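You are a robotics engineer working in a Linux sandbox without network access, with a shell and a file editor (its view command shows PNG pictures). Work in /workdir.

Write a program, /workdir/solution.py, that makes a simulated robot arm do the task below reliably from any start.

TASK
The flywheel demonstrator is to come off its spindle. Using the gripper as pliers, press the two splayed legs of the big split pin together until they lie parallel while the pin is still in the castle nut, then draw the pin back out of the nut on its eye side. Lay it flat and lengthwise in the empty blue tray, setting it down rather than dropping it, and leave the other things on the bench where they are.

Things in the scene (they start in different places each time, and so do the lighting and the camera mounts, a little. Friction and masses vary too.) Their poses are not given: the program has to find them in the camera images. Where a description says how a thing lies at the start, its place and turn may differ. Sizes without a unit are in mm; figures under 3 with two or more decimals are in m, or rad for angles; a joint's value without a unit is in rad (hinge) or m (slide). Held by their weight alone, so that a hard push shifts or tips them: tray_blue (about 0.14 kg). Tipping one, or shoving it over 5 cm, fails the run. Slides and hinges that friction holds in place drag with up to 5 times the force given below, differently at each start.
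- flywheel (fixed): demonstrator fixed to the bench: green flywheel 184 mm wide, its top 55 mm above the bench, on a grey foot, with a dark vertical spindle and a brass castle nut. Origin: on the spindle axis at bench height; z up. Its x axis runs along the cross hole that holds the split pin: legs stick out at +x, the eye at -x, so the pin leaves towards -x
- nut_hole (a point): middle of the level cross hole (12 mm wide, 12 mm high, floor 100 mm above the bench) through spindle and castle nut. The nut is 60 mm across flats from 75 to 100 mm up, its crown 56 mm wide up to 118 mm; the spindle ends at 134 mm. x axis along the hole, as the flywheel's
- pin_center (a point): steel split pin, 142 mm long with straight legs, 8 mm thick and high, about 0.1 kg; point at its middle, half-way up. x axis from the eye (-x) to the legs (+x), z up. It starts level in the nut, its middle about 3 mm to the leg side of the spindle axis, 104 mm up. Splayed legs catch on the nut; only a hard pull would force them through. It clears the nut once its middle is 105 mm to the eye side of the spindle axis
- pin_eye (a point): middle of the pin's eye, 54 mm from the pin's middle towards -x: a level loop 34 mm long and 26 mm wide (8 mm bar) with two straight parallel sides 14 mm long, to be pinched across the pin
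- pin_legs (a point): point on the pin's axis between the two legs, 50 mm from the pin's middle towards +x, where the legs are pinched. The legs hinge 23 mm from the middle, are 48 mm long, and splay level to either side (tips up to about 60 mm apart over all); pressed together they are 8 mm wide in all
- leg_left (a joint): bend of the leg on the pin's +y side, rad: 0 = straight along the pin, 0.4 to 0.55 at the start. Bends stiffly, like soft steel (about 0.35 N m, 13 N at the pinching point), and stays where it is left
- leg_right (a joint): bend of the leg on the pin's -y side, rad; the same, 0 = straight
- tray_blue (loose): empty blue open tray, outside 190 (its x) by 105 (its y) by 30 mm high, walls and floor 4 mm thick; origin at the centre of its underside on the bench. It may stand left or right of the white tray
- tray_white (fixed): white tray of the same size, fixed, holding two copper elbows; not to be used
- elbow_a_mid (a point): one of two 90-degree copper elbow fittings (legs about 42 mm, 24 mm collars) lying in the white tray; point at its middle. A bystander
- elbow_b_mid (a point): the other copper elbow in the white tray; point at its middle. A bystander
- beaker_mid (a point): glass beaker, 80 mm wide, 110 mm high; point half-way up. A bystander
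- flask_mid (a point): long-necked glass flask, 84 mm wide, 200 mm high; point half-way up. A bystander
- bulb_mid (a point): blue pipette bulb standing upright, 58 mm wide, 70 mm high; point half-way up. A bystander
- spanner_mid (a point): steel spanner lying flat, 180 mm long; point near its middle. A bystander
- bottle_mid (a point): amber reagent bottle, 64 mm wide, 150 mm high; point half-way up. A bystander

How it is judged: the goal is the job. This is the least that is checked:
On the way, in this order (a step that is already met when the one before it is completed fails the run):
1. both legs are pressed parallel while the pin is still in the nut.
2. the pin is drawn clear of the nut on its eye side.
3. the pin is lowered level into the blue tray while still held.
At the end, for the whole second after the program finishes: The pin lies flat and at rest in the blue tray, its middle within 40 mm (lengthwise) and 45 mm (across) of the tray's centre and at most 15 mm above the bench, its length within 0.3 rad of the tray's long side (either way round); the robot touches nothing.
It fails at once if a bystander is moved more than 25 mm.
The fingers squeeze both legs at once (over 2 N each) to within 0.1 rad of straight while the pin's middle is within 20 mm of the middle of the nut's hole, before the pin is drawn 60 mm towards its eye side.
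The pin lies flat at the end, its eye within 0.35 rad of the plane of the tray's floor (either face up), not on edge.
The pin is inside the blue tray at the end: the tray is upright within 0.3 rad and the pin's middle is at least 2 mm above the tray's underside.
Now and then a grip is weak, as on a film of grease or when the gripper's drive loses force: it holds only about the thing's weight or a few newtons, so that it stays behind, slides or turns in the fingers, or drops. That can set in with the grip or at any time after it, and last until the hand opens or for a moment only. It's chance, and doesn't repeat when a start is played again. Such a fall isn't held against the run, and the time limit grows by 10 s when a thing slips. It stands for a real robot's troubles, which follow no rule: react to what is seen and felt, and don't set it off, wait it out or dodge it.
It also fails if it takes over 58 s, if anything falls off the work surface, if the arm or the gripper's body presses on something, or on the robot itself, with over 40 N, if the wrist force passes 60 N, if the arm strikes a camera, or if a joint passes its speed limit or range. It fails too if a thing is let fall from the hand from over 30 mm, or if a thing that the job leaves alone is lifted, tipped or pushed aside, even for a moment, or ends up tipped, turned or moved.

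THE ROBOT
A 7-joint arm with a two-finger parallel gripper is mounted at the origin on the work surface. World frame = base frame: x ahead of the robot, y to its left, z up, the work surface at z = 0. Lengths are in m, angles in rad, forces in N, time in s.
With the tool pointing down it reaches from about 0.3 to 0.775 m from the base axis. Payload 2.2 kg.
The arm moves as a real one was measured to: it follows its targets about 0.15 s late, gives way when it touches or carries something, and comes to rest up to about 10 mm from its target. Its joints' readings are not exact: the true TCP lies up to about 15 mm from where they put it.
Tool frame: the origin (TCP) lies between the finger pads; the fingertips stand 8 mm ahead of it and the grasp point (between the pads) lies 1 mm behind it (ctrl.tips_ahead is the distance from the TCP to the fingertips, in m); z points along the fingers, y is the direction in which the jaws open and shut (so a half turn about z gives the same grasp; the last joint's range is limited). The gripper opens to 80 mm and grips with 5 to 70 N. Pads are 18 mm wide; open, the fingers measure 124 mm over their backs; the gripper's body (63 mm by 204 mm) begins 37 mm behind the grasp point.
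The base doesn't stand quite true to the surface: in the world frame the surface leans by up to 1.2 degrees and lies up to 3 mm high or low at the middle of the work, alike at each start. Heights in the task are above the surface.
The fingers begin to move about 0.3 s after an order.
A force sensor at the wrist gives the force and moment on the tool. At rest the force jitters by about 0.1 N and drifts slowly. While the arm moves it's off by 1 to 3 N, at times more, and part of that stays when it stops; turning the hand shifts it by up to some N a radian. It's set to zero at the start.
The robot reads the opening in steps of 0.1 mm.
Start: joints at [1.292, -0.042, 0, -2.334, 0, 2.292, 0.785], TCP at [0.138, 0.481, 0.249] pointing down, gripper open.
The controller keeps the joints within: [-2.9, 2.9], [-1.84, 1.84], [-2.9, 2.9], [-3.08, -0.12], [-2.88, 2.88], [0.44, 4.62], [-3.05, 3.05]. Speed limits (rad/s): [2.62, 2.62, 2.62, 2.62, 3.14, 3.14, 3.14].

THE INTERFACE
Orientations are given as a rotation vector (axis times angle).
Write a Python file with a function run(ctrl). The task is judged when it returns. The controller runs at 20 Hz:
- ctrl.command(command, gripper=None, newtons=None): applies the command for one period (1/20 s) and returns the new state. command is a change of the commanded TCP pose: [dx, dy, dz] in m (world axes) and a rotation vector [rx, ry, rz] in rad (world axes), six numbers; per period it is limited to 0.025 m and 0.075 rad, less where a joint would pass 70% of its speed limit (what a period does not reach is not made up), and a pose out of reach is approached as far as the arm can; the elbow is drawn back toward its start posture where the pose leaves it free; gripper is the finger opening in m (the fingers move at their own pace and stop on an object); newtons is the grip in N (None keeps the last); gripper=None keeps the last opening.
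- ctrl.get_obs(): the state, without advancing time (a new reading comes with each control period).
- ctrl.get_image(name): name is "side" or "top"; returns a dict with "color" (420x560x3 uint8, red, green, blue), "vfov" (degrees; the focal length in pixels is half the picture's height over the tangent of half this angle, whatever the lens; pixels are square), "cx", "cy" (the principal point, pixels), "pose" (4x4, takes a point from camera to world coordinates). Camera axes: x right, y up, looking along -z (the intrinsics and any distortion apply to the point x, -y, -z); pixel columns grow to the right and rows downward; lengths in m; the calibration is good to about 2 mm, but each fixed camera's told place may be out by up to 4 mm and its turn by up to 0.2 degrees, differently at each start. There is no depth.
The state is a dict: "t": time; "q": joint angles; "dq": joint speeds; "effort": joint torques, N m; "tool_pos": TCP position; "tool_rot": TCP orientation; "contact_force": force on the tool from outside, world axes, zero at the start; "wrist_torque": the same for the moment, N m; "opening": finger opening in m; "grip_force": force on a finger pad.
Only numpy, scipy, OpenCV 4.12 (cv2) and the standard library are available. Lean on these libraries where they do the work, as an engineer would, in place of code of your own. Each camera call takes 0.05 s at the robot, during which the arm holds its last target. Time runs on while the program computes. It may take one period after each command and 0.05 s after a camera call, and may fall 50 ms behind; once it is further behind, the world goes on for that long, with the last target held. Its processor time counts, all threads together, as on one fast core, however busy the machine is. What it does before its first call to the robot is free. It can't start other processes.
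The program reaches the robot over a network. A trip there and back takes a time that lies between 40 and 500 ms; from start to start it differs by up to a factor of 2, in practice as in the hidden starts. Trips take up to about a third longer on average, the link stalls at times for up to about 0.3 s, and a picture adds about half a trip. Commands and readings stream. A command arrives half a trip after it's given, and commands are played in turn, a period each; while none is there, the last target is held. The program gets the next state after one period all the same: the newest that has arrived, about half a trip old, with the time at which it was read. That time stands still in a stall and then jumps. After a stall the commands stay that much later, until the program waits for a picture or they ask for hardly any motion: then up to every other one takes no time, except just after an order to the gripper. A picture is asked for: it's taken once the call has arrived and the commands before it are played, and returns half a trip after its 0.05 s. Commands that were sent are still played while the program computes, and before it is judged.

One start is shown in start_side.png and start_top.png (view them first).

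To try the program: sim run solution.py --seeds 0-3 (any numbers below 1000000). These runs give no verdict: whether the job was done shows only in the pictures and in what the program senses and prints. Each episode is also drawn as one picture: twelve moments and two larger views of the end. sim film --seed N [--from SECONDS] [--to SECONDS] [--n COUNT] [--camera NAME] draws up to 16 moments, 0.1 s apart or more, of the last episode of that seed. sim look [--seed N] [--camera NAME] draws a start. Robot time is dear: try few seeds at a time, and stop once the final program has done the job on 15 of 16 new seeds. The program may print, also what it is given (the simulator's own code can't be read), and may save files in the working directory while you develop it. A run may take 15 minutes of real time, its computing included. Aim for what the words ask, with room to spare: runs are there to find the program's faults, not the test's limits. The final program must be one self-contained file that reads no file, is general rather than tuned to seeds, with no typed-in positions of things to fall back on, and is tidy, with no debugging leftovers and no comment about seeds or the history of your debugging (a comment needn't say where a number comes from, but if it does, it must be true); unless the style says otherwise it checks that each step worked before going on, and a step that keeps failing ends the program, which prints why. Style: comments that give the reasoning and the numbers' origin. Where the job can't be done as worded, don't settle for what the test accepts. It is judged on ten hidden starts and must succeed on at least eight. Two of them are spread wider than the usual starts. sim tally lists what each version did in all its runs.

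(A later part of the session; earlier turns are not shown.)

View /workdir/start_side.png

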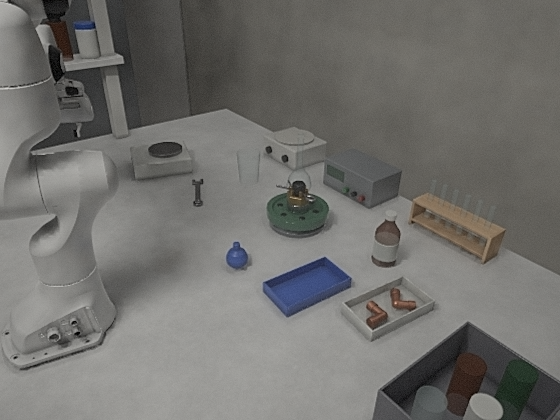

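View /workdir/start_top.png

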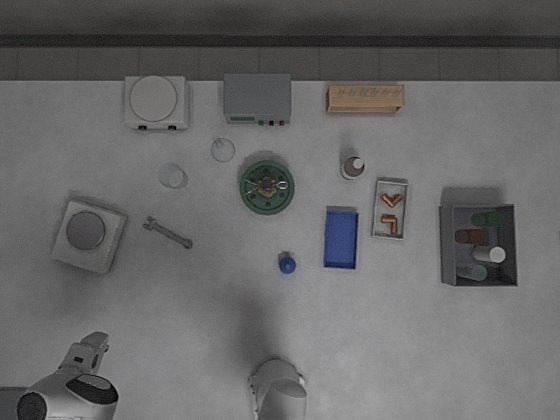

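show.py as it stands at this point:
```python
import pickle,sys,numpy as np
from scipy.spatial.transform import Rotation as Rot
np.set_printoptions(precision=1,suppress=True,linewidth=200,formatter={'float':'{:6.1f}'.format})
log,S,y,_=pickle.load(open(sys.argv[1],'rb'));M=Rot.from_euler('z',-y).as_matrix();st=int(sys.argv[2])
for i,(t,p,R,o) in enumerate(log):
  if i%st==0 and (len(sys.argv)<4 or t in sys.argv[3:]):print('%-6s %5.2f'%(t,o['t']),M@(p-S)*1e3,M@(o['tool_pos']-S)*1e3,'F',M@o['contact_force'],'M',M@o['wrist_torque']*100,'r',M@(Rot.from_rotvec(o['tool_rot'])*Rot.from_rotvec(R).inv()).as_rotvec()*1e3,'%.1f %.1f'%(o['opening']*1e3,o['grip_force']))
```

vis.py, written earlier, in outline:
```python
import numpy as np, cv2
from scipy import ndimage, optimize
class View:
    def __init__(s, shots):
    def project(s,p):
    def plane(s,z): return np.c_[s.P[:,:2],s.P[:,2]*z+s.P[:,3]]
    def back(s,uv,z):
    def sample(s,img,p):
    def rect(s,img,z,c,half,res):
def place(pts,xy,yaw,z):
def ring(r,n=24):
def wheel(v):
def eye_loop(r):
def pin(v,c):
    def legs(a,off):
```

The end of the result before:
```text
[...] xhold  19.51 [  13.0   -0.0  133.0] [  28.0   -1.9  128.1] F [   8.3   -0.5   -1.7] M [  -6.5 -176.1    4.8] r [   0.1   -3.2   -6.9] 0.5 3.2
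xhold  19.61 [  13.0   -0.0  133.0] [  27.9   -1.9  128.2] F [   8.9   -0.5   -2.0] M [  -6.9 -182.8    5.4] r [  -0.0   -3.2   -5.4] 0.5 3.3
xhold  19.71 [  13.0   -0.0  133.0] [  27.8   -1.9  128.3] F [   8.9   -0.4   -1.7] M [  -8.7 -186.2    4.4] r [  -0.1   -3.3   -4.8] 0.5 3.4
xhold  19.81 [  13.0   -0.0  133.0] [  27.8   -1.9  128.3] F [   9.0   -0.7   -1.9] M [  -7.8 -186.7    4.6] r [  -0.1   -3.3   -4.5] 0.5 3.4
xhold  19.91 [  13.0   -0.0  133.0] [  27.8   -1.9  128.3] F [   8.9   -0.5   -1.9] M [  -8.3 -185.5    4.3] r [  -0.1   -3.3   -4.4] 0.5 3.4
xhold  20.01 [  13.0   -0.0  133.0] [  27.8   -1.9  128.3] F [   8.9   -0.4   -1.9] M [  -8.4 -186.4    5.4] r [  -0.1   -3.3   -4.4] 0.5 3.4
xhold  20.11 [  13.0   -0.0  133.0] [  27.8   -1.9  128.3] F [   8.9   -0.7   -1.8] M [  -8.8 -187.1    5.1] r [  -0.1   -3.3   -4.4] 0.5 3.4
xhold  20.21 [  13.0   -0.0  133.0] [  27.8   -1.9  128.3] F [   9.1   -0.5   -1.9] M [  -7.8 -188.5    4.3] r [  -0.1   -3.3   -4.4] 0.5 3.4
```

```bash
cd /workdir; python3 show.py log/e1_2*.pkl 4 rest zhold up dn close xhold x; python3 - <<'E'
import pickle,glob,cv2,numpy as np
from vis import *
R=[]
for f in sorted(glob.glob('log/e1*')):
    l,S,y,ims=pickle.load(open(f,'rb'));r=[]
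    for im in ims:
        x,y=View([im]).project(S+[0,0,.14]).astype(int);r.append(cv2.resize(np.clip(im['color'][y-45:y+35,x-40:x+40]*1.5,0,255).astype('u1'),None,fx=6,fy=6,interpolation=cv2.INTER_CUBIC))
    R.append(np.hstack(r))
cv2.imwrite('z.png',np.vstack(R)[...,::-1])
E
```

View /workdir/z.png

View /workdir/pics/film_14_0.png

```text
rest    2.58 [   0.0    0.0  175.0] [  -0.7    4.3  174.6] F [   0.9   -1.1   -1.4] M [  -4.1    1.7   -0.5] r [  22.0   19.4   -8.4] 0.4 0.0
rest    2.78 [   0.0    0.0  175.0] [  -0.5    2.4  172.2] F [   0.5   -0.6    0.5] M [  -2.2    2.0    0.6] r [  17.3   17.1   -8.8] 0.4 0.0
rest    2.98 [   0.0    0.0  175.0] [  -0.4    1.9  172.2] F [   0.5   -0.2   -0.1] M [  -1.9    1.9    0.5] r [  16.9   13.3   -9.7] 0.4 0.0
rest    3.18 [   0.0    0.0  175.0] [   0.1    1.8  171.9] F [   0.4   -0.5    0.0] M [  -1.6    2.1   -1.4] r [  17.2    9.8   -9.8] 0.4 0.0
rest    3.38 [   0.0    0.0  175.0] [   0.4    1.6  171.8] F [   0.1   -0.3   -0.2] M [  -1.5    3.4   -0.7] r [  17.3    6.6  -10.1] 0.4 0.0
zhold   5.53 [   0.0    0.0  139.0] [   1.7    2.7  147.3] F [  -0.3    3.4    9.2] M [  79.6   13.7    0.4] r [  17.6   -9.4  -12.6] 0.4 4.4
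zhold   5.72 [   0.0    0.0  139.0] [   1.7    2.7  147.2] F [  -0.0    5.0   12.8] M [ 109.3   10.4    2.2] r [  17.8  -10.4  -12.1] 0.4 6.3
zhold   5.92 [   0.0    0.0  139.0] [   1.7    2.7  147.2] F [   0.0    4.9   12.4] M [ 106.1    9.7    0.7] r [  17.9  -10.5  -10.7] 0.4 6.3
zhold   6.12 [   0.0    0.0  139.0] [   1.6    2.7  147.2] F [  -0.0    4.8   12.5] M [ 107.5   10.8    1.1] r [  17.9  -10.7   -9.2] 0.4 6.3
up      6.46 [   0.0    0.0  143.7] [   1.6    2.7  147.2] F [   0.1    5.0   12.3] M [ 104.3   11.1    1.3] r [  18.0  -11.0   -7.5] 0.4 6.1
up      6.66 [   0.0    0.0  151.0] [   1.6    2.7  147.4] F [   0.1    2.6    4.7] M [  56.8   11.3   -0.2] r [  17.5  -10.6   -6.0] 0.4 2.3
up      6.86 [   0.0    0.0  151.0] [   1.7    2.0  148.0] F [   0.7   -0.7   -0.0] M [  -2.0    5.6   -0.7] r [  16.1  -10.2   -4.0] 0.4 0.0
up      7.06 [   0.0    0.0  151.0] [   1.8    1.7  148.2] F [   0.4   -0.5    0.0] M [  -0.8    6.9   -1.5] r [  15.5  -10.4   -2.8] 2.1 0.0
up      7.26 [   0.0    0.0  151.0] [   1.7    1.7  148.2] F [   0.3   -0.4   -0.0] M [  -1.7    5.6   -0.1] r [  15.6  -10.6   -2.0] 20.3 0.0
up      7.46 [   0.0    0.0  151.0] [   1.8    1.8  148.2] F [   0.2   -0.4    0.3] M [  -1.0    5.7   -0.2] r [  15.7  -10.7   -1.1] 40.3 0.0
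up      7.66 [   0.0    0.0  151.0] [   1.7    1.8  148.1] F [   0.4   -0.1    0.3] M [  -0.1    7.1    0.6] r [  15.8  -10.9   -0.3] 60.3 0.0
dn      7.86 [   0.0    0.0  146.9] [   1.7    1.8  148.1] F [   0.2   -0.4    0.0] M [  -1.2    6.9   -0.1] r [  15.8  -11.0    0.3] 69.8 0.0
dn      8.06 [   0.0    0.0  138.1] [   1.7    1.9  148.0] F [   0.9   -0.4    0.5] M [  -2.3    5.8   -0.5] r [  16.2  -11.4    0.7] 70.0 0.0
dn      8.26 [   0.0    0.0  132.3] [   1.5    3.3  142.0] F [   0.3    0.0    0.1] M [  -0.8    7.1   -1.1] r [  18.2  -11.2    0.3] 70.0 0.0
dn      8.46 [   0.0    0.0  132.0] [   1.5    3.4  133.8] F [   0.3   -0.5   -0.6] M [  -3.0    5.7   -0.5] r [  18.6  -10.4    0.6] 70.0 0.0
dn      8.66 [   0.0    0.0  132.0] [   1.5    3.0  132.9] F [   0.4   -0.3    0.0] M [  -2.5    6.5   -0.3] r [  17.0  -10.5    1.0] 70.0 0.0
dn      8.86 [   0.0    0.0  132.0] [   1.5    2.9  132.9] F [   0.3   -0.2    0.0] M [  -1.8    6.1   -1.3] r [  16.7  -10.6    1.6] 70.0 0.0
close   9.06 [   0.0    0.0  132.0] [   1.5    2.9  132.9] F [   0.3   -0.3    0.0] M [  -2.9    6.1   -1.0] r [  16.7  -10.7    2.1] 70.0 0.0
close   9.26 [   0.0    0.0  132.0] [   1.5    2.9  132.9] F [   0.4   -0.4    0.2] M [  -1.2    5.7   -0.0] r [  16.7  -10.8    2.5] 70.0 0.0
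close   9.46 [   0.0    0.0  132.0] [   1.5    2.8  132.9] F [  -1.1   -8.2   -6.5] M [-180.5   52.7   -2.0] r [  16.4  -10.8    3.0] 55.1 5.4
close   9.66 [   0.0    0.0  132.0] [   1.4   -6.2  132.3] F [   1.1    2.9   13.2] M [  98.0  -15.0   -0.5] r [ -11.5  -10.1    3.9] 37.1 14.8
close   9.86 [   0.0    0.0  132.0] [   1.4   -6.0  132.3] F [   0.2   -3.8    2.7] M [ -64.4    9.3    5.3] r [ -11.4   -9.9    4.7] 37.1 14.7
close  10.06 [   0.0    0.0  132.0] [   1.4   -6.0  132.3] F [   0.1   -3.6    2.4] M [ -60.8   10.6    5.0] r [ -11.3  -10.1    4.9] 37.1 14.7
close  10.26 [   0.0    0.0  132.0] [   1.4   -6.0  132.3] F [   0.1   -3.5    2.6] M [ -56.7   12.3    5.1] r [ -11.4  -10.2    5.1] 37.1 14.7
close  10.46 [   0.0    0.0  132.0] [   1.4   -6.0  132.3] F [   0.1   -3.3    2.8] M [ -54.4   11.7    2.6] r [ -11.4  -10.3    5.3] 37.1 14.7
close  10.66 [   0.0    0.0  132.0] [   1.4   -6.0  132.3] F [   0.2   -3.3    3.2] M [ -51.8   12.1    1.5] r [ -11.3  -10.5    5.5] 37.1 14.7
close  10.86 [   0.0    0.0  132.0] [   1.4   -6.0  132.3] F [   0.0   -3.3    3.4] M [ -51.0   11.7    1.6] r [ -11.3  -10.6    5.6] 37.1 14.7
x      17.40 [  47.0   -0.0  132.0] [  51.4    0.9  130.5] F [   0.1   -0.3    0.1] M [   1.1    6.8   -0.7] r [  -4.6  -16.9    5.6] 0.6 0.0
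x      17.60 [  43.0   -0.0  132.0] [  49.8    0.7  130.5] F [   0.4   -0.2    0.1] M [   1.5    5.7   -0.0] r [  -4.7  -16.1    3.0] 0.5 0.0
x      17.80 [  39.0   -0.0  132.0] [  45.8    0.1  130.5] F [   0.4   -0.4   -0.2] M [   1.0    5.7   -1.4] r [  -5.0  -14.1   -3.7] 0.5 0.0
x      18.00 [  35.0   -0.0  132.0] [  42.4   -0.3  130.4] F [   0.4   -0.4    0.1] M [  -0.1    5.8   -1.4] r [  -5.1  -12.4   -9.4] 0.5 0.0
x      18.20 [  31.0   -0.0  132.0] [  38.8   -0.7  130.5] F [   0.2   -0.7    0.3] M [   1.0    6.8   -1.2] r [  -5.4  -11.2  -15.7] 0.5 0.0
x      18.40 [  27.0   -0.0  132.0] [  34.7   -1.1  130.5] F [  -0.2   -0.7   -0.1] M [   1.7    4.9   -0.6] r [  -5.5  -10.5  -19.3] 0.5 0.0
x      18.60 [  23.0   -0.0  132.0] [  30.7   -1.6  130.5] F [   0.5   -0.2   -0.0] M [   1.7    6.4   -0.7] r [  -5.6   -9.8  -19.6] 0.5 0.0
x      18.80 [  19.0   -0.0  132.0] [  26.6   -1.9  130.4] F [   0.3   -0.5    0.0] M [   1.8    6.2    0.2] r [  -5.7   -9.2  -19.4] 0.5 0.0
x      19.00 [  15.0   -0.0  132.0] [  22.6   -2.3  130.5] F [   0.4   -0.3   -0.3] M [   1.6    5.9   -0.6] r [  -5.9   -8.7  -19.1] 0.5 0.0
x      19.20 [  11.0   -0.0  132.0] [  19.5   -2.5  130.4] F [   3.0    0.4    2.4] M [  17.3  -56.2   -1.7] r [  -5.9   -8.3  -18.1] 0.5 1.4
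x      19.40 [   7.0   -0.0  132.0] [  19.0   -2.6  130.5] F [   4.6    0.6    3.5] M [  29.8  -97.0   -0.5] r [  -6.0   -8.3  -15.7] 0.5 2.3
xhold  19.60 [   4.0   -0.0  132.0] [  17.2   -2.9  130.9] F [   9.2    1.3    3.3] M [  35.3 -190.5    3.1] r [  -6.8   -8.5  -12.8] 0.5 5.4
xhold  19.80 [   4.0   -0.0  132.0] [  17.2   -2.9  130.9] F [   8.2    1.8    3.2] M [  44.0 -166.1    1.0] r [  -6.8   -8.5  -10.0] 0.5 4.8
xhold  20.00 [   4.0   -0.0  132.0] [  17.2   -2.9  130.9] F [   8.6    1.9    3.2] M [  46.1 -169.0    1.1] r [  -6.8   -8.5   -9.7] 0.5 4.9
xhold  20.20 [   4.0   -0.0  132.0] [  17.2   -2.9  130.9] F [   8.5    1.9    3.3] M [  46.8 -168.7    1.3] r [  -6.8   -8.5   -9.6] 0.5 4.9
```

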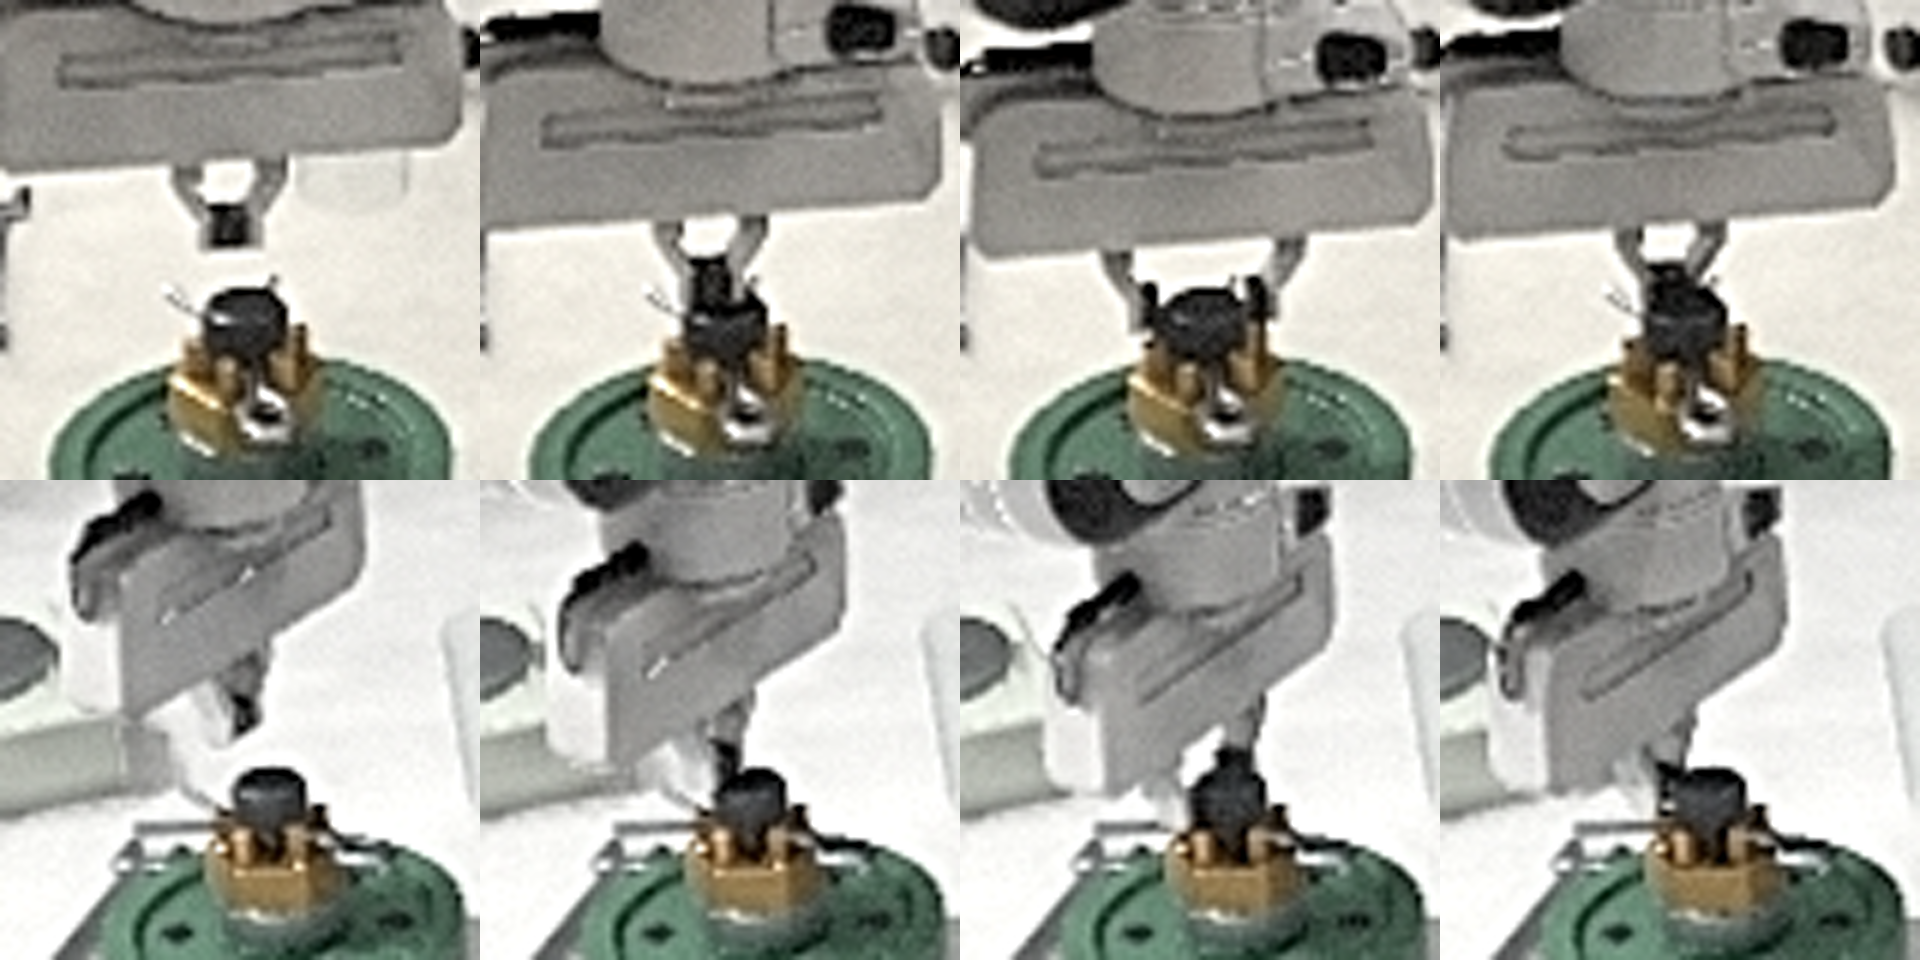

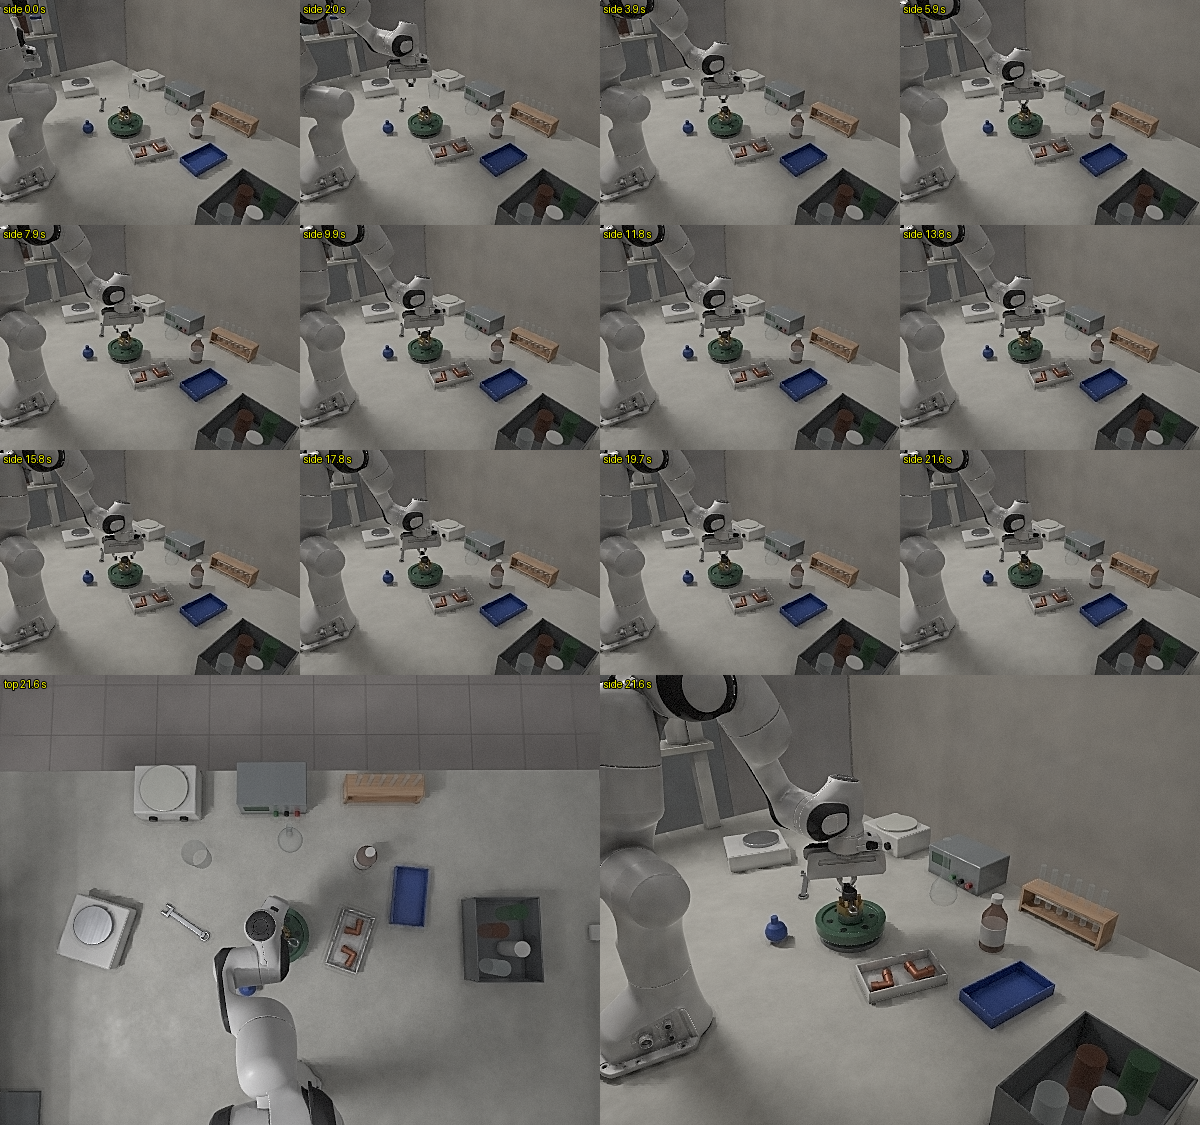

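```bash
cd /workdir; mkdir -p looks; time (for s in $(seq 100 159); do f=$(sim look --seed $s --camera top | sed -n 's/.*picture: //p'); cp $f looks/t$s.png; done); ls looks | wc -l; python3 - <<'E'
import cv2,glob,numpy as np
I=[cv2.imread(f) for f in sorted(glob.glob('looks/t*'))];print(I[0].shape)
I=[i[110:320,160:480] for i in I]
cv2.imwrite('z.png',np.clip(np.vstack([np.hstack(I[i:i+6]) for i in range(0,60,6)])*1.4,0,255))
E
```

View /workdir/z.png

```text
60
(420, 560, 3)

real	3m38.388s
user	0m2.120s
sys	0m0.678s
[ WARN:0@0.979] global loadsave.cpp:1063 imwrite_ Unsupported depth image for selected encoder is fallbacked to CV_8U.
```

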